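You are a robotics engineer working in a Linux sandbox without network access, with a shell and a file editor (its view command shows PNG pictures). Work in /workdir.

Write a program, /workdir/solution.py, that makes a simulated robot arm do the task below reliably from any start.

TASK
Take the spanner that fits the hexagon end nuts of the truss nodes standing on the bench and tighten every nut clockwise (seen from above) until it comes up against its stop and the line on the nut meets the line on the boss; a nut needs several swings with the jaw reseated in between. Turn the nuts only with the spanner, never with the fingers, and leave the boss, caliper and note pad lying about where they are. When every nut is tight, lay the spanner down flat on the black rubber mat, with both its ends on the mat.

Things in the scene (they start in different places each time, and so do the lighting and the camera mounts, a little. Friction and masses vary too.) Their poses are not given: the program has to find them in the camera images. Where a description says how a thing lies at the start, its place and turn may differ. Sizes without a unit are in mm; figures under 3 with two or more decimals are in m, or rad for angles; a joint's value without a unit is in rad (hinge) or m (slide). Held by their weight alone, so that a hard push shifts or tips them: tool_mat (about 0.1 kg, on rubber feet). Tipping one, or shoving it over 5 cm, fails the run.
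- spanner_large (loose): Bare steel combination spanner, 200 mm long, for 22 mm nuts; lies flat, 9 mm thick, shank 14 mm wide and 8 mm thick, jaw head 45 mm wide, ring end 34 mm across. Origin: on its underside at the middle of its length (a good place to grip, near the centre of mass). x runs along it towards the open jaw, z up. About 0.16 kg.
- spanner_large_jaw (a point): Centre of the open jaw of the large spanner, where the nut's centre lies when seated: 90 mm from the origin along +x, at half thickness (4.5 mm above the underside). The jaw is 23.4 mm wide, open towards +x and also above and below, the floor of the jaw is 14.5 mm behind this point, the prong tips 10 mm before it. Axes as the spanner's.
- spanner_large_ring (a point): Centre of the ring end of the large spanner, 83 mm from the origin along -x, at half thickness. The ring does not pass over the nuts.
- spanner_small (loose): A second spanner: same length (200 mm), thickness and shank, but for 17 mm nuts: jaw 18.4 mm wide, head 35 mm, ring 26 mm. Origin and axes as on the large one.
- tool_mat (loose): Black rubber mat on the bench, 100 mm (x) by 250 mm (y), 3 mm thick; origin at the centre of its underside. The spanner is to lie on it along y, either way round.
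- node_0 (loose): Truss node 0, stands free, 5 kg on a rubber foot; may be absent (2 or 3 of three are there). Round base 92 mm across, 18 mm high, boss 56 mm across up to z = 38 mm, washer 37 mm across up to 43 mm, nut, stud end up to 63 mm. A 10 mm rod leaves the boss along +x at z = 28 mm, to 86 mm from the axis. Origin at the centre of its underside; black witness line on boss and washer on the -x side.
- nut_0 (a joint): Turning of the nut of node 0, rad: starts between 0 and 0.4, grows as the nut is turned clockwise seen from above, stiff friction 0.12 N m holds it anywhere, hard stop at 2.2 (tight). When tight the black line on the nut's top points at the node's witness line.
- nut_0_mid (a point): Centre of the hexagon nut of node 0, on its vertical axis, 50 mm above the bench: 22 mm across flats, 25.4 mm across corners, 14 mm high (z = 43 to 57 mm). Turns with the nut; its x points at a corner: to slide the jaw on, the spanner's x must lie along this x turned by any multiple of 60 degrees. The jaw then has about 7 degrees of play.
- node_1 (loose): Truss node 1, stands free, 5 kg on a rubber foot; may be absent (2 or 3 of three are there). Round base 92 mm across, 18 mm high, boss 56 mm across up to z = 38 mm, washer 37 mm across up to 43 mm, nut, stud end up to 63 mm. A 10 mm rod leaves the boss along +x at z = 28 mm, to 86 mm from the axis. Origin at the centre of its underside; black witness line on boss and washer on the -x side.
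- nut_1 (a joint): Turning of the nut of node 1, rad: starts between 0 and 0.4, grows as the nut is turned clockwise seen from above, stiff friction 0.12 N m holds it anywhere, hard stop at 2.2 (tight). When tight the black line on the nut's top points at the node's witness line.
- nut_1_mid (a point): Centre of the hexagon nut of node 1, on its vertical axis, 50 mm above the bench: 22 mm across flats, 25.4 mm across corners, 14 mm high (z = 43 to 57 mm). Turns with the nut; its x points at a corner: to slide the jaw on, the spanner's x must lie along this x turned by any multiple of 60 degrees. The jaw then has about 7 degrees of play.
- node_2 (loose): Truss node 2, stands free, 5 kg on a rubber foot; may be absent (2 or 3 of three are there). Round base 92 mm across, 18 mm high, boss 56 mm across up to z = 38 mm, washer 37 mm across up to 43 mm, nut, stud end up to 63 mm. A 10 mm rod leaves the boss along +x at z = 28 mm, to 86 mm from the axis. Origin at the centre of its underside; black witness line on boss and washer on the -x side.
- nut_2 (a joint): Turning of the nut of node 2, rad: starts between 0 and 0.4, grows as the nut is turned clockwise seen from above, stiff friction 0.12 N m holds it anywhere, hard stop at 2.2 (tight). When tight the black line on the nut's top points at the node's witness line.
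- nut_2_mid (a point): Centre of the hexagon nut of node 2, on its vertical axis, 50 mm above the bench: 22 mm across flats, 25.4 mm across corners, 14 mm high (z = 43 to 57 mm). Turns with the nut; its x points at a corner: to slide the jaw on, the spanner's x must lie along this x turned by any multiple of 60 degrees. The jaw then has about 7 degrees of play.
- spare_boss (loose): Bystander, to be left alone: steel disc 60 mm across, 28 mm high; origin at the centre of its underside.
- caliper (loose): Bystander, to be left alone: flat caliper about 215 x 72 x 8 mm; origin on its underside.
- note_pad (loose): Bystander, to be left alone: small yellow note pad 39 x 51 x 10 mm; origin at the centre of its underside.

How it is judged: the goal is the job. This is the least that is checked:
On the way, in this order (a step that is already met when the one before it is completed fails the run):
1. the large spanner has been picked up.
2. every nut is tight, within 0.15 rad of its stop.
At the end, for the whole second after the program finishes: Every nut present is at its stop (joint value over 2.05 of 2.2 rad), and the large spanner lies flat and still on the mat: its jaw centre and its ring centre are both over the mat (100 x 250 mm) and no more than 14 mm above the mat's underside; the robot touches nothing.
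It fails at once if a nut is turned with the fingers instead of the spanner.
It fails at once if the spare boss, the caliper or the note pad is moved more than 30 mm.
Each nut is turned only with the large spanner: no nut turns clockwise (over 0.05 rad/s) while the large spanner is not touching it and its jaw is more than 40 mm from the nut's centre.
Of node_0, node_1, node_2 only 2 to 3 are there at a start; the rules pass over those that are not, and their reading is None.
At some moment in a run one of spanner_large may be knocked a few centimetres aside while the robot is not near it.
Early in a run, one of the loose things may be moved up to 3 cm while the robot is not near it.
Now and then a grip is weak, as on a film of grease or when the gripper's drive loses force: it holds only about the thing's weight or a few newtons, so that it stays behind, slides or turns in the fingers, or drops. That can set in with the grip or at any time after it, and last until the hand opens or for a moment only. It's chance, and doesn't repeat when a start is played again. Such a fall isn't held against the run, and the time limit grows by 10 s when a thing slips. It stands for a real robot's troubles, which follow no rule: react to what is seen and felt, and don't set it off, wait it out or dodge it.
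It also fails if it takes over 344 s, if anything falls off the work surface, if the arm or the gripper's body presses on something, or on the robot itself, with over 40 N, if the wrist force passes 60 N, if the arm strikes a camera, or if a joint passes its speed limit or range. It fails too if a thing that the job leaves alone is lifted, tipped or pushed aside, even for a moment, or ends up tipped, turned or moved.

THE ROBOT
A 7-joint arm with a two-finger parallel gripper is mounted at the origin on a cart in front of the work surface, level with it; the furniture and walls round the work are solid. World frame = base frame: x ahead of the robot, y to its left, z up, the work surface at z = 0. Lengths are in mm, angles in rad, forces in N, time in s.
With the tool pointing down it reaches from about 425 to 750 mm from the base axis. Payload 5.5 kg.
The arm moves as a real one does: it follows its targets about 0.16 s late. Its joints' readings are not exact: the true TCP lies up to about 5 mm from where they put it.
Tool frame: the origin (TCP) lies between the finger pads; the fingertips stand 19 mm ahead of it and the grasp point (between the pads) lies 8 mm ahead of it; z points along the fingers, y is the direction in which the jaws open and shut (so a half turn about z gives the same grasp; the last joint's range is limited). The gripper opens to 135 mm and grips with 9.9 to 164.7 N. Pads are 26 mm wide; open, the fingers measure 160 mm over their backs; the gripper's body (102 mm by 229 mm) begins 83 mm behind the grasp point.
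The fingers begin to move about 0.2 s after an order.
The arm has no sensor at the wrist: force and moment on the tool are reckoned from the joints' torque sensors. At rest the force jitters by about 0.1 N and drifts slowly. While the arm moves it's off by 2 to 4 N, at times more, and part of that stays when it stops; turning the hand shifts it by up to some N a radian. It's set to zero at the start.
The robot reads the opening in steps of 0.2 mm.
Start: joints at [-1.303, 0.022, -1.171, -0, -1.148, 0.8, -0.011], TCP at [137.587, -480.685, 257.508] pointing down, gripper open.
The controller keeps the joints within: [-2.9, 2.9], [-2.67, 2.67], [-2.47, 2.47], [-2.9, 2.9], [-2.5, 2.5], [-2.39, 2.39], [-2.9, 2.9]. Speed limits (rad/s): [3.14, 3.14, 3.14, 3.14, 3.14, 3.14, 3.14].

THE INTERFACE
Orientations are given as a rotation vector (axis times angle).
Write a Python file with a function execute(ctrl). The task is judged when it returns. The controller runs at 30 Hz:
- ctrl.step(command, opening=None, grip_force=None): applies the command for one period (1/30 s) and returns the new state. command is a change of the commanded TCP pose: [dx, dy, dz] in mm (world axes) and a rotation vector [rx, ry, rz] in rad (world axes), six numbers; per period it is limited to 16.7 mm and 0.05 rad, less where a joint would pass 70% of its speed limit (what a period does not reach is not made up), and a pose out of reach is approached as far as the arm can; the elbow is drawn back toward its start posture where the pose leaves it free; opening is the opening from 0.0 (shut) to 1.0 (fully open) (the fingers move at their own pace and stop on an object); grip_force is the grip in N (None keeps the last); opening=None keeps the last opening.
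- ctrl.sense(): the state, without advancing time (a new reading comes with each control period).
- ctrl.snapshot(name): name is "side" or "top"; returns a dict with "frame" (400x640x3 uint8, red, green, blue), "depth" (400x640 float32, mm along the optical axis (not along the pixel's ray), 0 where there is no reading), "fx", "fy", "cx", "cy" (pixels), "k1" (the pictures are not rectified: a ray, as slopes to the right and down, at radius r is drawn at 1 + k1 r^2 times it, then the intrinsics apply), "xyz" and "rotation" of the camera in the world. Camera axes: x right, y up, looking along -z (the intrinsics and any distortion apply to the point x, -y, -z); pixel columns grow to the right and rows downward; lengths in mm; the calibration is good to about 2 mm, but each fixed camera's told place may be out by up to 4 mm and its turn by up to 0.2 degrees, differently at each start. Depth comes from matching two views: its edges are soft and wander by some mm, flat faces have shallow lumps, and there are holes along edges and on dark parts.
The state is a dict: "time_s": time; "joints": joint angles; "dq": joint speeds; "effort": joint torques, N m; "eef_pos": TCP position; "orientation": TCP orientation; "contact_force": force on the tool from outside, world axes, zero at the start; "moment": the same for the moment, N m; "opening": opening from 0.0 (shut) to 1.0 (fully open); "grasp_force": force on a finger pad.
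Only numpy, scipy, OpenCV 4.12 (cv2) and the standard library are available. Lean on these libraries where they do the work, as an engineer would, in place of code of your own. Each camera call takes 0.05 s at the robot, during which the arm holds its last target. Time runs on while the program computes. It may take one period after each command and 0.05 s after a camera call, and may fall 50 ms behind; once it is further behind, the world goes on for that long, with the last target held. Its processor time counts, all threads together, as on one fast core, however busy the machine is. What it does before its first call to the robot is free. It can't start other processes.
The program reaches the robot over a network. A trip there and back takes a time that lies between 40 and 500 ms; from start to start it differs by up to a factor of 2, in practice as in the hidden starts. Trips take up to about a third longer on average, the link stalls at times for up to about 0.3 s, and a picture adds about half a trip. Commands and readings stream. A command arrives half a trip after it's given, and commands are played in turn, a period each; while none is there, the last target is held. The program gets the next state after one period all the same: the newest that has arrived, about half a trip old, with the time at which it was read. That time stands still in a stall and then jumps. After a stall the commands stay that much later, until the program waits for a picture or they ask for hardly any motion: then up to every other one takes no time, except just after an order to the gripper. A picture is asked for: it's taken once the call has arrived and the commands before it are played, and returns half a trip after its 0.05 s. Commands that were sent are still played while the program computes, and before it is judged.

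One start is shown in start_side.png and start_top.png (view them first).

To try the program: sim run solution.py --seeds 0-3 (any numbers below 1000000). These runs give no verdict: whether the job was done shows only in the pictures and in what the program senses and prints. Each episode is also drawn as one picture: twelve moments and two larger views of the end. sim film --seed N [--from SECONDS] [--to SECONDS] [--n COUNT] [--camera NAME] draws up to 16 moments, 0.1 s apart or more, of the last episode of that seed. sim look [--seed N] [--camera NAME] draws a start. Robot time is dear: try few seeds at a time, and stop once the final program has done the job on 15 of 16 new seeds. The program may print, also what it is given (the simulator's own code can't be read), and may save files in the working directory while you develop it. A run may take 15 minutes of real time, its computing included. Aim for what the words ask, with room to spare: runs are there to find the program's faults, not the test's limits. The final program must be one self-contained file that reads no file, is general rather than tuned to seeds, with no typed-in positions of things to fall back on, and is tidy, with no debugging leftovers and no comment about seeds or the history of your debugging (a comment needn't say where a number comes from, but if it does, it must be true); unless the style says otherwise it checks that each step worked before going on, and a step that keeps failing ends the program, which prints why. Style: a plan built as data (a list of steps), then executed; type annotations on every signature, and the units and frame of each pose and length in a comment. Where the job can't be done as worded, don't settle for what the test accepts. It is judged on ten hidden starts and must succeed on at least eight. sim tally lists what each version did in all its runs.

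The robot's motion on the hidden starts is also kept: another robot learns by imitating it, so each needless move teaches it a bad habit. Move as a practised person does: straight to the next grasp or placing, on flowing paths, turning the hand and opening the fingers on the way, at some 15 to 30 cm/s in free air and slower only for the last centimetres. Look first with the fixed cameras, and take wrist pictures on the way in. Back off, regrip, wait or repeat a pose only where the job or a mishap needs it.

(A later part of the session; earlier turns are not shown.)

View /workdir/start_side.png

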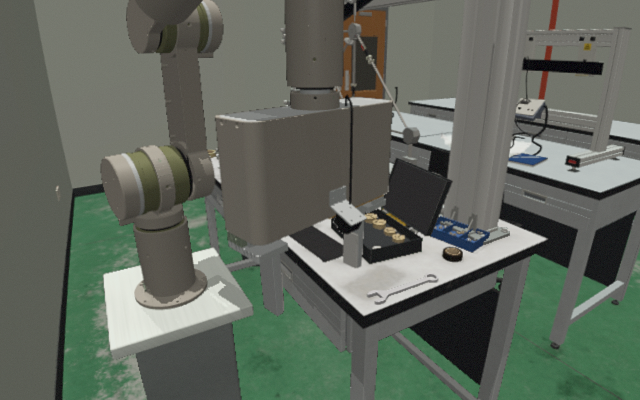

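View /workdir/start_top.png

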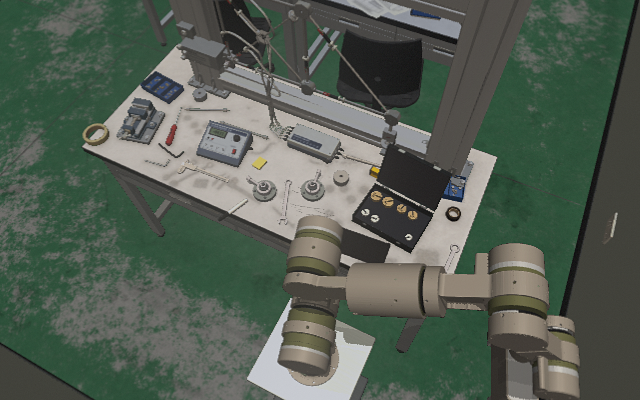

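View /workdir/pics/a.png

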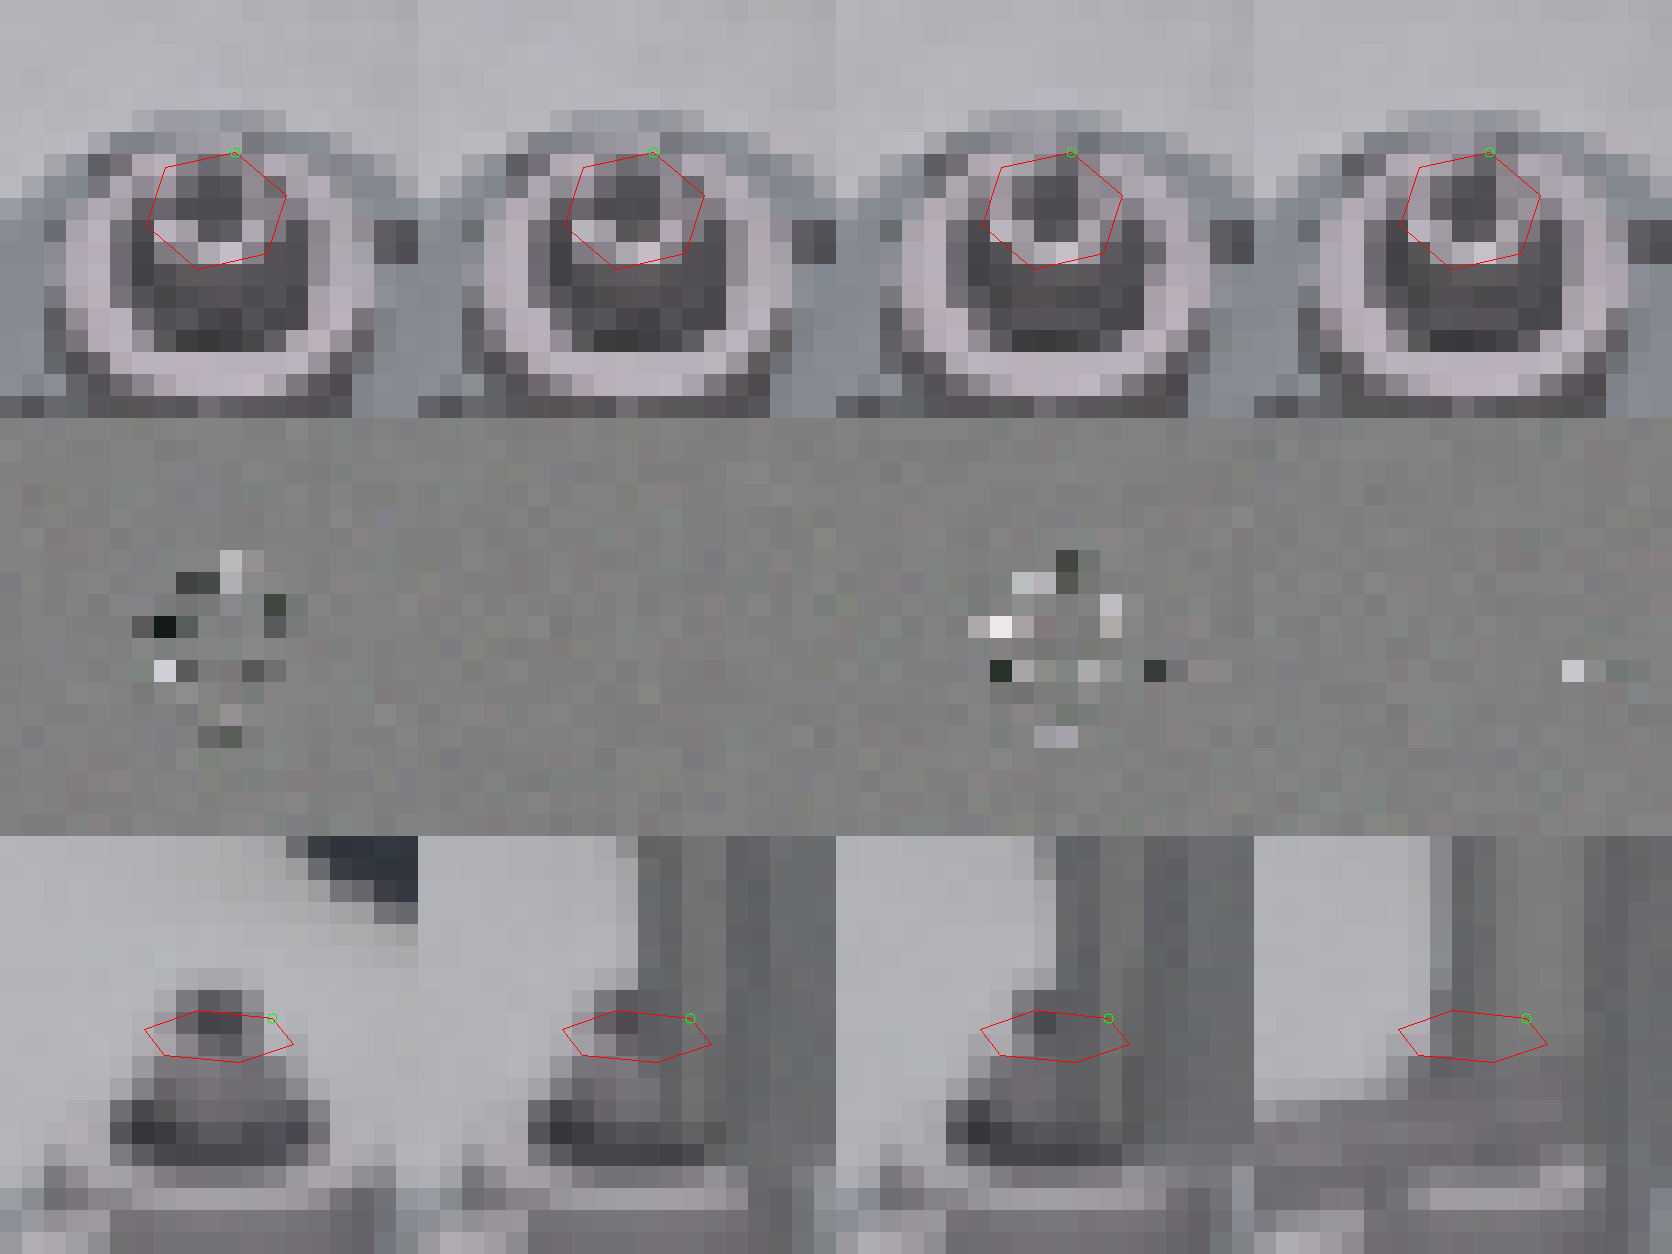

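```bash
cd /workdir; cat > t7.py <<'E'
from tv import *
d=pickle.load(open('d3/s06.pkl','rb'))
WORK_AREA[:]=[(200,-500),(950,800)]
ims=[]
for c in (*d['look'],d['start'][0]):
    v=View(c); v.has_depth&=v.points[...,2]<450; H=height_map(v,8)
    im=cv2.applyColorMap(np.clip(np.nan_to_num(H,nan=-20)+20,0,255).astype('u1'),cv2.COLORMAP_TURBO)[::-1,::-1]
    ims.append(cv2.resize(im,None,fx=6,fy=6,interpolation=cv2.INTER_NEAREST))
    if c is d['look'][1]:
        P=v.points[(c['depth']>0)]; q=np.c_[turned(P[:,:2]-(250,-250),-2.1),P[:,2]-345]; q=q[(np.abs(q[:,:2])<200).all(1)&(q[:,2]>-40)&(q[:,2]<300)]
        im=np.zeros((ims[0].shape),'u1')
        for k,o in((0,250),(1,700)):
            im[np.clip(500-q[:,2]*1.5,0,560).astype(int),np.clip(o+q[:,k]*1.5,0,970).astype(int)]=255
        g=im
        for z in range(-20,260,20):
            m=(q[:,2]>z)&(q[:,2]<z+20)
            if m.any(): print(z,np.percentile(q[m,:2],[1,99],axis=0).T.round().tolist())
cv2.imwrite('pics/a.png',np.vstack([np.hstack(ims[:2]),np.hstack([ims[2],g])]))
E
python3 t7.py
```

View /workdir/pics/a.png

```text
-20 [[-11.0, 22.0], [-63.0, 39.0]]
0 [[-11.0, 30.0], [-66.0, 40.0]]
20 [[-10.0, 29.0], [-70.0, 41.0]]
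40 [[-12.0, 29.0], [-73.0, 42.0]]
60 [[-36.0, 26.0], [-120.0, 70.0]]
80 [[-62.0, 23.0], [-91.0, 114.0]]
100 [[-53.0, 28.0], [-100.0, 114.0]]
120 [[-36.0, 29.0], [-100.0, 115.0]]
140 [[-36.0, 28.0], [-97.0, 115.0]]
160 [[-36.0, 29.0], [-95.0, 114.0]]
180 [[-34.0, 27.0], [-100.0, 114.0]]
200 [[-34.0, 28.0], [-103.0, 114.0]]
220 [[-25.0, 47.0], [-94.0, 36.0]]
240 [[-28.0, 43.0], [-28.0, 29.0]]
```

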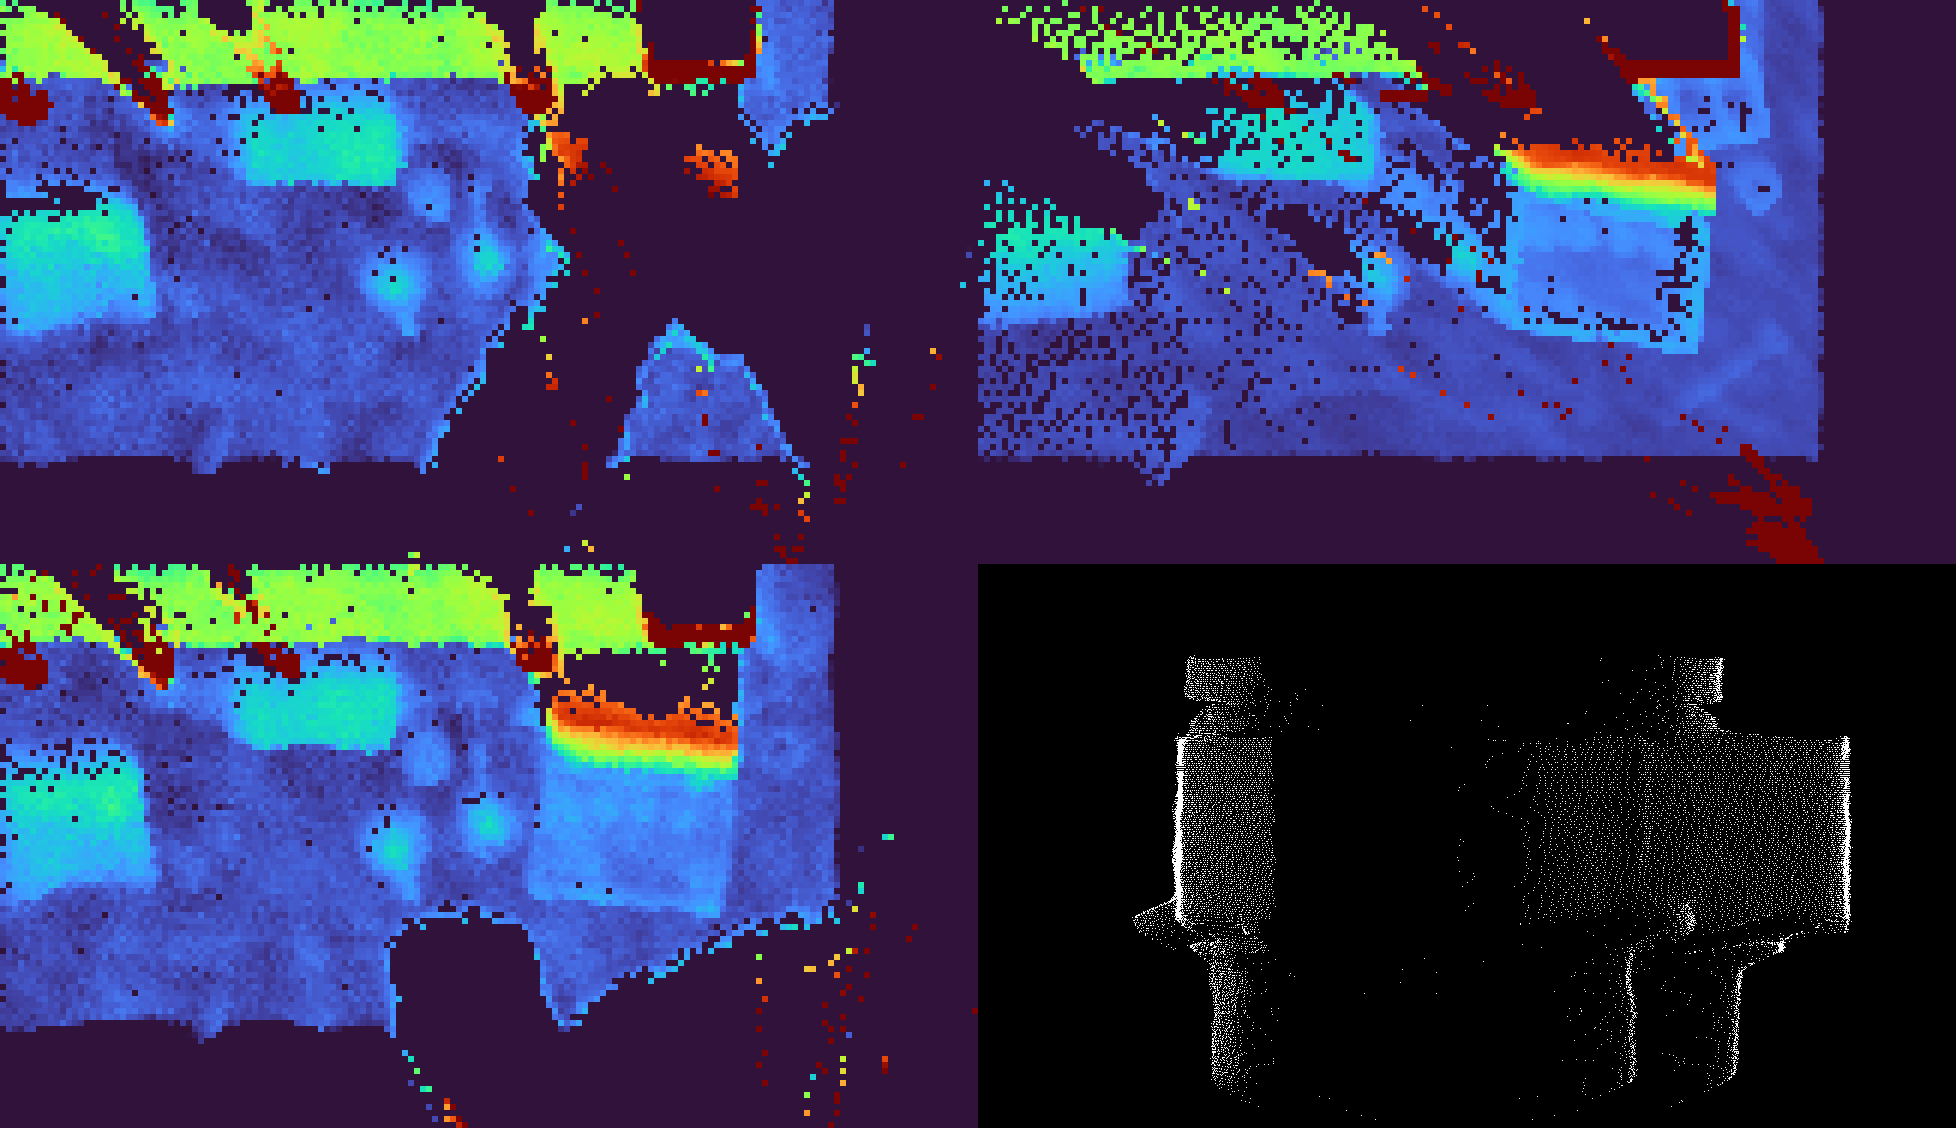

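```bash
cd /workdir; python3 - <<'E'
s=open('parts/b_vision.py').read()
a=s.index('def height_map'); b=s.index('def find_nodes')
s=s[:a]+s[b:]
a=s.index('def find_nodes'); b=s.index('        body = slide(')
s=s[:a]+'''def find_nodes(top: View) -> list[Pose]:
    """The truss nodes, headed along their rods: lone towers in the depth picture that also look like a node."""
    smooth = cv2.GaussianBlur(np.clip(top.height, -10, 90), (0, 0), 2)
    around = ndimage.percentile_filter(smooth[::4, ::4], 30, 9).repeat(4, 0).repeat(4, 1)
    peaks = (smooth == ndimage.maximum_filter(smooth, 15)) & (smooth > 30) & (smooth < 75) & (around < 14)
    detail = top.detail(100)
    nodes: list[Pose] = []
    for xy in top.points[peaks & on_bench(top.points[..., :2]), :2]:
'''+s[b:]
s=s.replace('''        self.points = self.eye + rays * (scale * depth[..., None])  # mm, world
        self.has_depth = depth > 0
''','').replace('''        nearest = ndimage.distance_transform_edt(~self.has_depth, return_distances=False, return_indices=True)
        self.height = self.points[..., 2][tuple(nearest)].astype(np.float32)  # mm, holes filled
''','''        nearest = ndimage.distance_transform_edt(depth == 0, return_distances=False, return_indices=True)
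        self.depth = depth[tuple(nearest)]  # mm, holes filled
        self.points = self.eye + rays * (scale * self.depth[..., None])  # mm, world
        self.height = self.points[..., 2].astype(np.float32)
''')
open('parts/b_vision.py','w').write(s)
E
cat > parts/c_plan.py <<'E'


# ---------------------------------------------------------------- planning
# The hand's "heading" is that of the spanner it holds (tool x points at the ring end).

FINGERTIP = 19.0  # mm from the TCP down to the fingertips
JAW = 90.0  # mm from the spanner's middle to the centre of its jaw
SEATED = 1.8  # mm that the jaw's centre is past the nut's when the nut's corner meets the jaw's floor
WORK_Z = 47.0  # mm, world height of the spanner's underside on a nut
CARRY_Z = 90.0  # mm, least world height of the spanner's underside when it is carried
FIRST_GAP, NEXT_GAP = 40.0, 29.0  # mm from the jaw's centre to the nut's before a first and a later seating
WRIST_RANGE = 2.8  # rad that the heading may differ from the TCP's bearing
FLAT = np.pi / 3  # rad between two ways of putting the jaw on the hexagon
NUT_STOP = 2.2  # rad, the nut's turn when tight
NUT_START = 0.2  # rad, the middle of the range of its turn at the start
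LAG = 0.17  # rad by which the nut trails the jaw that drives it
LEAN = 0.36  # rad by which the jaw ends past the tight nut: its play and then some pressure on the stop


@dataclass(frozen=True)
class Swing:
    """One stroke of the seated spanner, clockwise between two world headings (rad)."""
    start: float
    end: float


def patch(x0: float, x1: float, half_width: float) -> Array:
    """Points (mm, hand frame) that cover a rectangle along x."""
    xs, ys = np.linspace(x0, x1, int((x1 - x0) / 7) + 2), np.linspace(-half_width, half_width, int(half_width / 3.5) + 2)
    return np.stack(np.meshgrid(xs, ys), -1).reshape(-1, 2)


class Terrain:
    """How high the things on the bench stand (mm, world), from the depth pictures and the nodes' known shape."""
    CELL = 6.0  # mm
    CORNER = np.array([150.0, -600.0])  # mm, world
    SIZE = (130, 250)

    def __init__(self, views: Iterable[View], nodes: list[Pose]) -> None:
        self.heights = np.zeros(self.SIZE)
        window = np.ones((5, 5), np.uint8)
        for view in views:
            even = cv2.morphologyEx(view.depth, cv2.MORPH_GRADIENT, window) < 70
            seen = even & (view.shot["depth"] > 0) & (view.points[..., 0] > WORK_AREA[0, 0] + 60) & (view.height < 300)
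            points = np.column_stack([view.points[seen, :2], cv2.medianBlur(view.height, 3)[seen]])
            for node in nodes:
                local = turned(points[:, :2] - node.xy, -node.heading)
                points = points[(np.hypot(*local.T) > 62) & (np.abs(local - (60, 0)) > (45, 22)).any(1)]
            np.maximum.at(self.heights, self.cells(points[:, :2]), points[:, 2])
        self.nodes = nodes

    def cells(self, xy: Array) -> tuple[Array, Array]:
        """Map indices of world points (mm)."""
        index = np.clip(((xy - self.CORNER) // self.CELL).astype(int), 0, np.array(self.SIZE) - 1)
        return index[..., 0], index[..., 1]

    def highest(self, points: Array, skip: Pose | None = None) -> float:
        """Height (mm) of the highest thing under some world points (mm), leaving out one node."""
        top = float(self.heights[self.cells(points)].max())
        for node in self.nodes:
            if skip is None or np.linalg.norm(node.xy - skip.xy) > 45:
                local = turned(points - node.xy, -node.heading)
                gap = np.hypot(*local.T).min()
                rod = (np.abs(local - (57, 0)) < (31, 9)).all(1).any()
                top = max(top, 63.0 * (gap < 19), 34.0 * (gap < 28 or rod), 18.0 * (gap < 46))
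        return top

    def least_height(self, xy: Array, heading: float, margin: float, skip: Pose | None = None) -> float:
        """Lowest height (mm) of the held spanner's underside with the TCP at xy (mm) that clears everything."""
        spanner = np.vstack([patch(-100 - margin, 100 + margin, 17 + margin), patch(-13 - margin, 13 + margin, 22 + margin)])
        body = patch(-55 - margin, 70 + margin, 118 + margin)
        return max(self.highest(xy + turned(spanner, heading), skip) + 11,
                   self.highest(xy + turned(body, heading), skip) - 65)


def off_bearing(xy: Array, heading: float) -> float:
    """Angle (rad) from the bearing of a TCP place (mm, world) to a heading: the last joint's turn."""
    return float(wrap(heading - np.arctan2(xy[1], xy[0])))


def swing_room(terrain: Terrain, node: Pose, headings: Array) -> Array:
    """For each heading (rad), the room (mm) round the spanner on a node's nut and drawn back; -1 where it is barred."""
    room = np.full(len(headings), -1.0)
    for k, heading in enumerate(headings):
        places = [node.xy - (JAW + gap) * unit(heading) for gap in (0, FIRST_GAP)]
        if all(390 < np.linalg.norm(xy) < 735 and abs(off_bearing(xy, heading)) < WRIST_RANGE - 0.1 for xy in places):
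            room[k] = next((margin for margin in (24, 14, 7)
                            if all(terrain.least_height(xy, heading, margin, node) < WORK_Z for xy in places)), -1)
    return room


def plan_swings(terrain: Terrain, node: Pose, turn: float, heading_now: float) -> list[Swing]:
    """Swings that bring a nut, taken to be turned by `turn` (rad), against its stop; empty if there is no room."""
    bearing = float(np.arctan2(node.xy[1], node.xy[0]))
    headings = bearing + np.linspace(-np.pi, np.pi, 73)
    room = swing_room(terrain, node, headings)
    best: tuple[float, list[Swing]] = (np.inf, [])
    corner = bearing + wrap(node.heading - turn - bearing, FLAT)
    for start, first_stroke in product(corner + FLAT * np.arange(-2, 4), np.arange(0.45, 1.8, 0.06)):
        low = start - first_stroke
        swings, left = [Swing(start, low)], NUT_STOP - turn - (first_stroke - LAG)
        while left > 0:
            start = low + LAG + FLAT
            last = left < FLAT + 0.25
            swings.append(Swing(start, start - left - LEAN if last else low))
            left = 0 if last else left - FLAT
        if len(swings) == 1:
            swings = [Swing(start, start - (NUT_STOP - turn) - LEAN)]
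        span = (headings > min(s.end for s in swings) - 0.09) & (headings < max(s.start for s in swings) + 0.09)
        if room[span].min() > 0:
            cost = (2.0 * len(swings) + (24 - room[span].min()) / 7 + 0.06 * span.sum()
                    + 0.5 * abs(headings[span].mean() - bearing) + 0.3 * abs(swings[0].start - heading_now))
            best = min(best, (cost, swings), key=lambda option: option[0])
    return best[1]


def plan_grasp(terrain: Terrain, spanner: Pose, preferred: float) -> tuple[float, float]:
    """Where to grip (mm from the middle towards the jaw) and how wide to open (mm), so that the fingers have room."""
    def cost(option: tuple[float, float]) -> float:
        along, width = option
        fingers = patch(along - 19, along + 19, width / 2 + 18)
        return max(terrain.highest(spanner.xy + turned(fingers, spanner.heading)), 16.0) \
            + abs(along - preferred) / 30 + (42 - width) / 12

    return min(product((0.0, -15.0, 15.0, -30.0, 30.0), (42.0, 32.0)), key=cost)


E
cat > parts/d_arm.py <<'E'
# ---------------------------------------------------------------- the arm

PERIOD = 1 / 30  # s
FREE_SPEED, NEAR_SPEED = 270.0, 110.0  # mm/s in free air and close to things
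TURN_SPEED = 1.25  # rad/s
STROKE = 135.0  # mm, the gripper's full opening
GRIP = 45.0  # N
SHANK = 14.0  # mm


class GripLost(StepFailed):
    """The spanner is no longer held firmly."""


@dataclass(frozen=True)
class Reading:
    """What the robot reported at one moment."""
    time: float  # s
    tcp: Array  # mm, world
    heading: float  # rad, world
    force: Array  # N on the tool, world
    width: float  # mm between the pads
    squeeze: float  # N on a pad


class Arm:
    """Keeps the commanded pose of the downward-pointing hand, and the readings that come back."""

    def __init__(self, ctrl: Any) -> None:
        self.ctrl = ctrl
        state = ctrl.sense()
        self.readings = [self.decode(state)]
        self.tcp, self.heading = self.now.tcp, self.now.heading  # commanded; mm and rad, world
        self.orientation = Rotation.from_rotvec(state["orientation"])
        self.width = STROKE  # mm, commanded
        self.holding = False

    @staticmethod
    def decode(state: dict[str, Any]) -> Reading:
        """A state of the controller as a reading."""
        tcp = np.array(state["eef_pos"], float)
        back = -Rotation.from_rotvec(state["orientation"]).as_matrix()[:, 0]
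        heading = np.arctan2(tcp[1], tcp[0]) + off_bearing(tcp, np.arctan2(back[1], back[0]))
        return Reading(state["time_s"], tcp, float(heading), np.array(state["contact_force"], float),
                       state["opening"] * STROKE, state["grasp_force"])

    @property
    def now(self) -> Reading:
        """The newest reading."""
        return self.readings[-1]

    def force(self, count: int = 3) -> Array:
        """Force on the tool (N, world), averaged over the last readings."""
        return np.mean([r.force for r in self.readings[-count:]], 0)

    def send(self, tcp: Array, heading: float) -> None:
        """Command a TCP place (mm, world) and a heading (rad) for one period, and watch the grip."""
        orientation = Rotation.from_euler("xz", [np.pi, heading + np.pi])
        change = np.r_[tcp - self.tcp, (orientation * self.orientation.inv()).as_rotvec()]
        reading = self.decode(self.ctrl.step(change, self.width / STROKE, GRIP))
        self.tcp, self.heading, self.orientation = np.array(tcp, float), heading, orientation
        if reading.time > self.now.time:
            self.readings.append(reading)
        if self.holding and all(r.squeeze < GRIP / 2 or abs(r.width - SHANK) > 3 for r in self.readings[-2:]):
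            self.holding = False
            raise GripLost(f"the grip gave way ({self.now.squeeze:.0f} N at {self.now.width:.1f} mm)")

    def hold(self, until: Callable[[], bool], limit: float) -> bool:
        """Keep the pose until a condition is met or a time limit (s) runs out; tells which."""
        for _ in range(int(limit / PERIOD)):
            if until():
                return True
            self.send(self.tcp, self.heading)
        return until()

    def glide(self, legs: list[tuple[Array, float, float]], ease: float = 0.45,
              stop: Callable[[], bool] | None = None) -> bool:
        """Pass smoothly through legs of (TCP in mm, world; heading in rad; speed in mm/s).

        Corners, start and end are rounded over `ease` seconds. Returns False if `stop` cut the move short.
        """
        poses, times = [np.r_[self.tcp, self.heading]], [0.0]
        for tcp, heading, speed in legs:
            poses.append(np.r_[tcp, heading])
            change = poses[-1] - poses[-2]
            times.append(times[-1] + max(np.linalg.norm(change[:3]) / speed, abs(change[3]) / TURN_SPEED, 1e-3))
        window = np.hanning(int(ease / PERIOD) + 2)[1:-1]
        ticks = PERIOD * np.arange(2 - len(window), times[-1] / PERIOD + len(window))
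        path = np.column_stack([np.convolve(np.interp(ticks, times, axis), window / window.sum(), "valid")
                                for axis in np.transpose(poses)])
        for pose in path:
            self.send(pose[:3], pose[3])
            if stop is not None and stop():
                return False
        return True

    def arc_to(self, xy: Array, heading: float, z_from: float, z_to: float) -> list[tuple[Array, float, float]]:
        """Legs from the present place to another (mm, world) that keep their distance from the robot's base."""
        shares = np.linspace(0, 1, 9)[1:]
        line = self.tcp[:2] + shares[:, None] * (xy - self.tcp[:2])
        radii = np.linalg.norm(line, axis=1)
        least = np.minimum(np.interp(shares, (0, 1), (np.linalg.norm(self.tcp[:2]), radii[-1])), 430)
        line *= np.maximum(least / radii, 1)[:, None]
        return [(np.r_[p, z_from + s * (z_to - z_from)], self.heading + s * (heading - self.heading), FREE_SPEED)
                for p, s in zip(line, shares)]

    def look(self) -> tuple[View, View]:
        """Pictures from the top and the side camera."""
        shots = self.ctrl.snapshot("top"), self.ctrl.snapshot("side")
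        return View(shots[0]), View(shots[1])


E
cat > parts/e_job.py <<'E'
# ---------------------------------------------------------------- the job

# TCP places (mm, world) and headings (rad) beside the bench, from which the arm hides little of it.
LOOKOUTS = ((np.array([250.0, -250.0, 345.0]), -1.04), (np.array([170.0, -330.0, 400.0]), -1.1))
SIDE_SHARE = 0.45  # weight of the side camera where the two cameras disagree
ATTEMPTS = 4


def dead_zone(value: float, low: float, high: float) -> float:
    """How far a value lies outside a range."""
    return value - float(np.clip(value, low, high))


@dataclass
class Node:
    """What is known of a node and its nut."""
    pose: Pose  # world, as the cameras see it
    seen: tuple[Pose, Pose]  # its best match in the top and in the side picture
    felt: Array | None = None  # mm, world by the arm's readings: the nut's centre as found with the spanner
    turn: float = NUT_START  # rad that the nut is taken to be turned
    tight: bool = False


@dataclass
class Job:
    """The robot, and all it has learnt about the scene."""
    arm: Arm
    nodes: list[Node] = field(default_factory=list)
    views: tuple[View, ...] = ()  # the first pictures
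    terrain: Terrain = field(init=False)
    mat: Pose = field(init=False)
    spanner: Pose | None = None  # world, while it lies at a known place
    parallax: Array = field(default_factory=lambda: np.zeros(2))  # mm, side camera's places less the top camera's
    offset: Array = field(default_factory=lambda: np.zeros(2))  # mm, the arm's places less the cameras'
    bench_z: float = FINGERTIP  # mm, TCP reading with the fingertips on the bench
    hang: float = 0.0  # mm that the held spanner's underside is below the fingertips
    lever: float = JAW  # mm from the TCP to the centre of the held spanner's jaw
    gauged: bool = False  # whether lever and offset have been measured on a nut
    tries: int = 0  # failed attempts at the present step

    def tcp_z(self, underside: float) -> float:
        """TCP height (mm) that puts the held spanner's underside at a height (mm) above the bench."""
        return self.bench_z + self.hang + underside

    def merged(self, per_view: tuple[Pose, ...]) -> Pose:
        """One world pose from the matches in the top and the side picture; a poor match is left out."""
        top, side = per_view
        places = (top.xy + SIDE_SHARE * self.parallax, side.xy - (1 - SIDE_SHARE) * self.parallax)
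        better = int(side.score > top.score)
        agree = np.linalg.norm(places[0] - places[1]) < 8 and min(top.score, side.score) > 0.4
        return replace(per_view[better], xy=np.mean(places, 0) if agree else places[better])

    # ------------------------------------------------------------ looking

    def go_to_lookout(self) -> tuple[View, View]:
        """Move the empty hand out of the cameras' way and take pictures."""
        arm = self.arm
        tcp, heading = LOOKOUTS[self.tries % 2 if not self.views else 0]
        clear = max(arm.tcp[2], self.tcp_z(CARRY_Z + 20))
        arm.glide([(np.r_[arm.tcp[:2], clear], arm.heading, 150.0), *arm.arc_to(tcp[:2], heading, clear, tcp[2])])
        arm.hold(lambda: np.linalg.norm(arm.now.tcp - tcp) < 25, 1.5)
        return arm.look()

    def survey(self) -> None:
        """Find the nodes, the mat and the large spanner."""
        self.arm.width = 42.0
        top, side = views = self.go_to_lookout()
        side_detail = side.detail(100)
        pairs = [(pose, slide(side, side_detail, NODE, pose, (20, 20))) for pose in find_nodes(top)]
        if not 2 <= len(pairs) <= 3:
            raise StepFailed(f"{len(pairs)} nodes were seen instead of 2 or 3")
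        mat = find_mat([side])
        if mat is None:
            raise StepFailed("the mat was not seen")
        sighting = find_large_spanner(views)
        if sighting is None:
            raise StepFailed("the large spanner was not seen")
        both = [*pairs, sighting.per_view]
        self.parallax = np.average([s.xy - t.xy for t, s in both], 0, [min(t.score, s.score) ** 4 + 1e-9 for t, s in both])
        self.nodes = [Node(replace(t, xy=t.xy + SIDE_SHARE * self.parallax), (t, s)) for t, s in pairs]
        self.mat = replace(mat, xy=mat.xy - (1 - SIDE_SHARE) * self.parallax)
        self.spanner = self.merged(sighting.per_view)
        self.terrain = Terrain(views, [node.pose for node in self.nodes])
        self.views = views

    def refresh(self, views: tuple[View, View]) -> None:
        """Follow the mat and any unfinished node that new pictures show to have been moved."""
        mat = find_mat(views[1:])
        if mat is not None and mat.score > -14:
            self.mat = replace(mat, xy=mat.xy - (1 - SIDE_SHARE) * self.parallax)
        details = [view.detail(100) for view in views]
        for node in (n for n in self.nodes if not n.tight):
            matches = [slide(v, d, NODE_BODY, old, (38, 38)) for v, d, old in zip(views, details, node.seen)]
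            k = 0 if matches[0].score > 0.45 else 1
            if matches[k].score > 0.45 and np.linalg.norm(matches[k].xy - node.seen[k].xy) > 5:
                new = fit(views[k], details[k], NODE, matches[k], (4, 4), 0.06, 4)
                shift, spin = new.xy - node.seen[k].xy, new.heading - node.seen[k].heading
                node.pose, *seen = (replace(p, xy=p.xy + shift, heading=p.heading + spin) for p in (node.pose, *node.seen))
                node.seen, node.felt = tuple(seen), None
                print(f"a node has moved by {np.linalg.norm(shift):.0f} mm")
        self.terrain.nodes = [node.pose for node in self.nodes]

    # ------------------------------------------------------------ picking up and putting down

    def pick_up(self) -> None:
        """Take the large spanner by the middle of its shank, level, and lift it."""
        while not self.arm.holding:
            if self.spanner is None:
                self.find_again()
            if not self.grasp():
                self.put_on_mat()

    def find_again(self) -> None:
        """Look for the spanner after it was dropped or put down."""
        self.arm.width = 42.0
        views = self.go_to_lookout()
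        self.refresh(views)
        sighting = find_large_spanner(views)
        if sighting is None:
            raise StepFailed("the large spanner was not seen")
        self.spanner = self.merged(sighting.per_view)

    def grasp(self) -> bool:
        """Grip the spanner where it lies and lift it; tells whether it is held level."""
        arm, spanner = self.arm, self.spanner
        self.spanner = None

        def hand_heading(pose: Pose) -> float:
            return float(np.arctan2(pose.xy[1], pose.xy[0]) + np.clip(off_bearing(pose.xy, pose.heading), -WRIST_RANGE, WRIST_RANGE))

        # A last look from close by, where the hand neither hides nor shades it, in case it was knocked.
        near = spanner.xy - (70.0, 90.0)
        arm.glide(arm.arc_to(near, hand_heading(spanner), arm.tcp[2], self.tcp_z(115)))
        views = arm.look()
        self.refresh(views)
        matches = tuple(fit(v, v.detail(30, thin=True), LARGE, spanner, (55, 55), 0.05, 4) for v in views)
        found = self.merged(matches)
        if found.score > 0.36 and np.linalg.norm(found.xy - spanner.xy) > 6:
            print(f"the spanner has moved by {np.linalg.norm(found.xy - spanner.xy):.0f} mm")
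            spanner = found

        along, arm.width = plan_grasp(self.terrain, spanner, (0.0, -15.0, 15.0)[self.tries % 3])
        heading = hand_heading(spanner)
        arm.width += 45 * abs(np.sin(heading - spanner.heading))
        xy = spanner.xy + self.offset + along * unit(spanner.heading)
        arm.glide([(np.r_[xy, self.tcp_z(80)], heading, FREE_SPEED), (np.r_[xy, self.bench_z + 30], heading, 160.0),
                   (np.r_[xy, self.bench_z + 10], heading, 60.0)], ease=0.35)
        touch = self.touch_down()
        if touch > self.bench_z + 6.5:
            raise StepFailed("a finger landed on something beside the spanner")
        arm.width = 0.0
        arm.send(np.r_[xy, touch + 1.5], heading)
        arm.hold(lambda: arm.now.squeeze > 0.8 * GRIP and arm.now.width < SHANK + 1, 2.0)
        if abs(arm.now.width - SHANK) > 1.5:
            raise StepFailed(f"the fingers closed to {arm.now.width:.1f} mm, not on the shank")
        self.bench_z, self.hang = touch, arm.now.tcp[2] - touch
        self.lever, self.gauged = JAW - along, False
        arm.holding = True
        return True

    def touch_down(self) -> float:
        """Lower the open hand until a fingertip touches; returns the TCP's height (mm) there."""
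        arm = self.arm
        arm.hold(lambda: arm.now.tcp[2] < arm.tcp[2] + 4 or arm.now.squeeze > 0.3, 1.5)
        for _ in range(int(8 / PERIOD)):
            if arm.now.squeeze > 0.3:
                return float(arm.now.tcp[2])
            arm.send(np.r_[arm.tcp[:2], min(arm.tcp[2], max(arm.tcp[2] - 9 * PERIOD, arm.now.tcp[2] - 3))], arm.heading)
        raise StepFailed("the fingers did not reach the bench")

    def carry(self, xy: Array, heading: float, underside: float) -> list[tuple[Array, float, float]]:
        """Legs that lift the spanner over everything on the way and lower it to a height (mm) at a TCP place (mm, world)."""
        arm = self.arm
        way = [(arm.tcp, arm.heading, 0.0), *arm.arc_to(xy, heading, 0, 0)]
        z = self.tcp_z(max(CARRY_Z, *(self.terrain.least_height(p[:2], h, 20) + 15 for p, h, _ in way)))
        return [(np.r_[arm.tcp[:2], z], arm.heading, 170.0), *arm.arc_to(xy, heading, z, z),
                (np.r_[xy, self.tcp_z(underside)], heading, NEAR_SPEED)]

    def put_on_mat(self) -> None:
        """Lay the spanner along the middle of the mat and let go."""
        arm, mat = self.arm, self.mat
        bearing = float(np.arctan2(mat.xy[1], mat.xy[0]))
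        heading = min((bearing + off_bearing(mat.xy, mat.heading + k * np.pi) for k in (0, 1)), key=lambda h: abs(h - arm.heading))
        xy = mat.xy + self.offset + (JAW - self.lever) * unit(heading)
        arm.glide(self.carry(xy, heading, 11))
        arm.hold(lambda: arm.now.tcp[2] < arm.tcp[2] + 3, 1.5)
        rest = arm.force(6)[2]
        for _ in range(int(5 / PERIOD)):
            if arm.force(2)[2] - rest > 4.5 or arm.now.tcp[2] < self.tcp_z(-2):
                break
            arm.send(np.r_[xy, min(arm.tcp[2], max(arm.tcp[2] - 9 * PERIOD, arm.now.tcp[2] - 3))], heading)
        arm.holding, arm.width = False, 36.0
        arm.send(np.r_[xy, arm.now.tcp[2] + 2], heading)
        arm.hold(lambda: arm.now.width > 24, 2.0)

    def lay_down(self) -> None:
        """Put the spanner on the mat, rise clear and check how it lies."""
        arm = self.arm
        self.pick_up()
        self.put_on_mat()
        arm.glide([(arm.tcp + (0, 0, 130), arm.heading, 180.0)])

    # ------------------------------------------------------------ working a nut

    def jaw(self, reading: Reading) -> Array:
        """Centre of the held spanner's jaw (mm, world) at a reading."""
        return reading.tcp[:2] + self.lever * unit(reading.heading)

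    def place_jaw(self, centre: Array, heading: float, gap: float = 0.0) -> Array:
        """TCP place (mm, world) with the jaw at nut height, a gap (mm) short of a centre (mm, world)."""
        return np.r_[centre - (self.lever + gap) * unit(heading), self.tcp_z(WORK_Z)]

    def tighten(self, node: Node) -> None:
        """Swing and reseat until the nut is against its stop, and draw the jaw off."""
        arm = self.arm
        self.pick_up()
        swings = plan_swings(self.terrain, node.pose, node.turn, arm.heading)
        if not swings:
            raise StepFailed("there is no room to swing the spanner")
        centre = node.pose.xy + self.offset if node.felt is None else node.felt
        heading = swings[0].start
        centre = centre + (0.0, 0.0, 7.0, -7.0)[self.tries] * unit(heading + np.pi / 2)
        arm.glide(self.carry(self.place_jaw(centre, heading, FIRST_GAP - 5 * self.gauged)[:2], heading, WORK_Z))
        for swing, following in zip(swings, [*swings[1:], None]):
            centre, rest = self.seat(centre, swing.start)
            centre = node.felt = self.swing(centre, swing, rest)
            node.turn = min(node.turn + swing.start - swing.end - LAG, NUT_STOP)
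            self.offset, self.gauged = centre - node.pose.xy, True
            legs = [(self.place_jaw(centre, swing.end, NEXT_GAP + 3), swing.end, 60.0)]
            if following is not None:
                legs += [(self.place_jaw(centre, h, NEXT_GAP + 3), h, FREE_SPEED)
                         for h in np.linspace(swing.end, following.start, 10)[1:]]
            arm.glide(legs, ease=0.3)
        node.tight = True

    def seat(self, centre: Array, heading: float) -> tuple[Array, Array]:
        """Slide the jaw onto a nut expected at a centre (mm, world), giving way sideways, until it bottoms.

        Returns the centre as felt and the force reading (N, world) in free air.
        """
        arm = self.arm
        arm.hold(lambda: np.linalg.norm(arm.now.tcp - arm.tcp) < 5, 1.5)
        rest, first = arm.force(5), len(arm.readings)

        def jaw_at(reading: Reading) -> Array:
            return turned(self.jaw(reading) - centre, -heading)

        depth, aside = turned(arm.tcp[:2] + self.lever * unit(heading) - centre, -heading)  # commanded, mm
        shallowest = SEATED - (6 if self.gauged else 11)
        stuck = 0.0  # s spent wiggling
        for _ in range(int(25 / PERIOD)):
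            along, across = turned((arm.force() - rest)[:2], -heading)
            reached = jaw_at(arm.now)
            if reached[0] < -30 and abs(along) < 3:
                rest = rest + 0.1 * (arm.now.force - rest)
            if reached[0] > SEATED + 16 or abs(reached[1]) > 16:
                raise StepFailed("the jaw did not find the nut")
            recent = [r for r in arm.readings[first:][-12:]]
            still = len(recent) == 12 and reached[0] - jaw_at(recent[0])[0] < 0.5 and along < -7
            if still and reached[0] > shallowest:
                return self.jaw(arm.now) - SEATED * unit(heading), rest
            if still or stuck % 2.4 > PERIOD:
                stuck += PERIOD
            if stuck > 7.2:
                raise StepFailed("the jaw jammed short of the nut's flats")
            phase = 2 * np.pi * stuck / 2.4
            depth = min(depth + PERIOD * float(np.clip(1.2 * (16 + along), -4, 16)), reached[0] + 6)
            aside += PERIOD * 0.55 * dead_zone(across, -1.5, 1.5)
            sway = (2 + stuck) * np.sin(phase)
            arm.send(self.place_jaw(centre + turned((depth, aside + sway), heading), heading + 0.1 * np.sin(phase)),
                     heading + 0.1 * np.sin(phase))
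        raise StepFailed("the jaw did not bottom on the nut")

    def swing(self, centre: Array, swing: Swing, rest: Array) -> Array:
        """Turn the seated spanner about the nut, lightly pressed on; returns the nut's centre (mm, world) as traced."""
        arm = self.arm
        first = len(arm.readings)
        pivot = centre + (SEATED + 1) * unit(swing.start)
        count = int((swing.start - swing.end) / (0.55 if self.gauged else 0.35) / PERIOD)
        speeds = np.sin(np.pi / 2 * np.clip(np.minimum(np.arange(count) + 1, count - np.arange(count)) / 10, 0, 1))
        centre = centre + unit(swing.start)
        for share in np.cumsum(speeds) / speeds.sum():
            heading = swing.start + share * (swing.end - swing.start)
            along, across = turned((arm.force() - rest)[:2], -arm.now.heading)
            if np.hypot(along, across) > 35:
                raise StepFailed("the spanner met something in its swing")
            give = (np.clip(0.4 * dead_zone(along, -9, -3), -6, 1.2), 0.5 * dead_zone(across, -2.5, 2.5))
            centre = centre + PERIOD * turned(give, arm.now.heading)
            arm.send(self.place_jaw(centre, heading, -SEATED), heading)
        arm.hold(lambda: arm.now.heading < swing.end + 0.03, 1.5)

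        # The spanner's axis always passes through the nut, and the jaw's floor rests on it.
        trace = arm.readings[first:]
        headings = np.array([r.heading for r in trace])
        tcps = np.array([r.tcp[:2] for r in trace])
        ahead, left = unit(headings).T, unit(headings + np.pi / 2).T
        pushed = (np.array([(r.force - rest)[:2] for r in trace]) * left).sum(1)
        rows = np.vstack([np.c_[left, np.zeros(len(trace))], 0.5 * np.c_[ahead, -np.ones(len(trace))]])
        values = np.r_[(tcps * left).sum(1) + pushed / 7, 0.5 * ((tcps * ahead).sum(1) - SEATED)]
        solution = np.linalg.lstsq(rows, values)[0]
        scatter = float(np.std(rows @ solution - values))
        self.debug = (solution, scatter)
        if arm.now.heading > swing.end + 0.06 or scatter > 2 or abs(solution[2] - self.lever) > 14:
            raise StepFailed("the jaw did not stay on the nut")
        self.lever = float(solution[2])
        return solution[:2]

    # ------------------------------------------------------------ mishaps

    def recover(self) -> None:
        """After a failed step: get clear of the nut, and put down or let go of the spanner so as to take it afresh."""
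        arm = self.arm
        held = arm.now.width > SHANK - 3 and arm.width == 0
        arm.holding = False
        if held:
            if arm.tcp[2] < self.tcp_z(WORK_Z + 12) and arm.tcp[2] > self.tcp_z(WORK_Z - 5):
                arm.glide([(arm.tcp - np.r_[NEXT_GAP * unit(arm.heading), 0], arm.heading, 40.0)])
            self.put_on_mat()
        arm.width = 36.0
        arm.hold(lambda: arm.now.width > 24, 1.0)


@dataclass(frozen=True)
class Step:
    """One entry of the plan."""
    name: str
    action: Callable[[], None]


def make_plan(job: Job) -> list[Step]:
    """The steps of the job, with the nuts in the order that gives the shortest way from the spanner to the mat."""
    def length(order: tuple[Node, ...]) -> float:
        stops = np.array([job.spanner.xy, *(node.pose.xy for node in order), job.mat.xy])
        return float(np.linalg.norm(np.diff(stops, axis=0), axis=1).sum())

    order = min(permutations(job.nodes), key=length)
    return [Step("pick up the large spanner", job.pick_up),
            *(Step(f"tighten nut {k + 1} of {len(order)}", partial(job.tighten, node)) for k, node in enumerate(order)),
            Step("lay the spanner on the mat", job.lay_down)]


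def run_step(job: Job, step: Step) -> bool:
    """Carry out a step, recovering and trying again when it fails; tells whether it was done."""
    for job.tries in range(ATTEMPTS):
        try:
            step.action()
        except StepFailed as failure:
            print(f"{job.arm.now.time:.1f} s, {step.name}: {failure}")
            job.recover()
        else:
            print(f"{job.arm.now.time:.1f} s, {step.name}: done")
            return True
    print(f"Giving up: could not {step.name} in {ATTEMPTS} attempts.")
    return False


def execute(ctrl: Any) -> None:
    """Look, plan, and work through the plan until it is done or a step keeps failing."""
    job = Job(Arm(ctrl))
    if run_step(job, Step("survey the bench", job.survey)):
        for step in make_plan(job):
            if not run_step(job, step):
                break
E
cat >> parts/b_vision.py <<'E'


def find_large_spanner(views: tuple[View, ...]) -> Sighting | None:
    """The spanner lying on the bare bench that is clearly the large one."""
    large = [s for s in find_spanners(views) if s.pose.score > 0.5 and s.largeness > 0.06]
    return max(large, key=lambda s: s.largeness, default=None)
E
sed -i 's/^from itertools import product/from functools import partial\nfrom itertools import permutations, product/' parts/a_head.py
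cat > devtail.py <<'E'


# ======== dev harness
import pickle, time, os, sys, traceback
_exec=execute
class Rec:
    def __init__(s,c): s.c=c; s.log=[]; s.pics=[]; s.job=None; s.notes=[]
    def sense(s): return s.c.sense()
    def snapshot(s,n):
        r=s.c.snapshot(n); s.pics.append((n,s.c.sense()['time_s'],sys._getframe(2).f_code.co_name,r)); return r
    def step(s,cmd,op=None,gf=None):
        if HOOK: cmd,op,gf=HOOK(s,cmd,op,gf)
        st=s.c.step(cmd,op,gf); a=s.job.arm; f=sys._getframe(2); names=[]
        while f and f.f_code.co_name not in('run_step','execute'): names.append(f.f_code.co_name); f=f.f_back
        s.log.append((a.tcp.copy(),a.heading+np.pi,st,[n for n in names if n not in('glide','hold')][0] if len(names)>1 or names[0] not in('glide','hold') else 'dev')); return st
HOOK=None; POST=True
def wrapm(name,fmt):
    o=getattr(Job,name)
    def f(self,*a):
        t=self.arm.now.time; L=self.lever
        try: r=o(self,*a)
        except StepFailed:
            if name=='swing': print('     dbg',getattr(self,'debug',None))
            raise
        print('   %.1f-%.1f %s'%(t,self.arm.now.time,name),fmt(self,a,r,L)); return r
    setattr(Job,name,f)
wrapm('seat',lambda j,a,r,L:'h %.0f resid %s'%(np.degrees(a[1]),turned(r[0]-a[0],-a[1]).round(1)))
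wrapm('swing',lambda j,a,r,L:'to %.0f L %.1f>%.1f dC %s'%(np.degrees(a[1].end),L,j.lever,(r-a[0]).round(1))+' sc %.2f'%j.debug[1] if hasattr(j,'debug') else '')
wrapm('grasp',lambda j,a,r,L:'z0 %.1f hang %.1f at %s h %.0f'%(j.bench_z,j.hang,j.arm.tcp.round(),np.degrees(j.arm.heading)))
def execute(ctrl):
    rec=Rec(ctrl); oi=Job.__init__
    def init(self,*a): oi(self,*a); rec.job=self
    Job.__init__=init
    try:
        _exec(rec); j=rec.job; print('END %.1f'%j.arm.now.time,'offset',j.offset.round(1),'parallax',j.parallax.round(1))
        if POST: j.arm.holding=False; j.tries=0; j.go_to_lookout()
    except Exception: traceback.print_exc(file=sys.stdout)
    finally:
        j=rec.job; key=int(-1000*rec.pics[0][3]['xyz'][0]); print('KEY',key)
        pickle.dump((rec.log,rec.pics,[(n.pose.xy,n.pose.heading,n.seen[0].xy) for n in j.nodes]),open('logs/r%d.pkl'%key,'wb'))
E
cat > go.sh <<'E'
#!/bin/bash
# go.sh seeds [extra file]
cd /workdir; cat parts/[a-e]_*.py > solution.py; cat solution.py devtail.py $2 > run.py
sim run run.py --seeds $1 > logs/last.txt; cat logs/last.txt >> logs/all.txt
python3 - <<'P'
import re,os
t=open('logs/last.txt').read()
for b in re.split(r'(?m)^(?=seed \d+: )',t):
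    m=re.match(r'seed (\d+)',b); k=re.search(r'KEY (\d+)',b)
    if m and k: os.replace('logs/r%s.pkl'%k[1],'logs/s%s.pkl'%m[1])
print(re.sub(r"  peaks \(.*?\): |  printed:\n|.*KEY.*\n|.*drawn, pic.*\n","",t))
P
E
chmod +x go.sh; ./go.sh 6
```

```text
seed 6: ran (48.76 s, 7.62 s of it while the program computed)
{'wrist_N': 26.56, 'joint_speed': 0.46}
    1.6 s, survey the bench: done
       1.6-12.2 grasp z0 16.8 hang -0.1 at [431. 331.  18.] h 96
    12.2 s, pick up the large spanner: done
       14.6-18.6 seat h 4 resid [-4.  -0.5]
       18.6-22.4 swing to -67 L 90.0>90.1 dC [-0.8 -0.7] sc 0.40
       24.2-27.6 seat h 3 resid [ 1.1 -0.8]
       27.6-30.1 swing to -72 L 90.1>90.5 dC [-1.1 -0.4] sc 0.59
    30.8 s, tighten nut 1 of 2: done
    30.8 s, tighten nut 2 of 2: there is no room to swing the spanner
    39.6 s, tighten nut 2 of 2: the large spanner was not seen
    42.0 s, tighten nut 2 of 2: the large spanner was not seen
    44.4 s, tighten nut 2 of 2: the large spanner was not seen
    Giving up: could not tighten nut 2 of 2 in 4 attempts.
    END 44.4 offset [-4.7 -2.6] parallax [3.  2.6]
1 run
```

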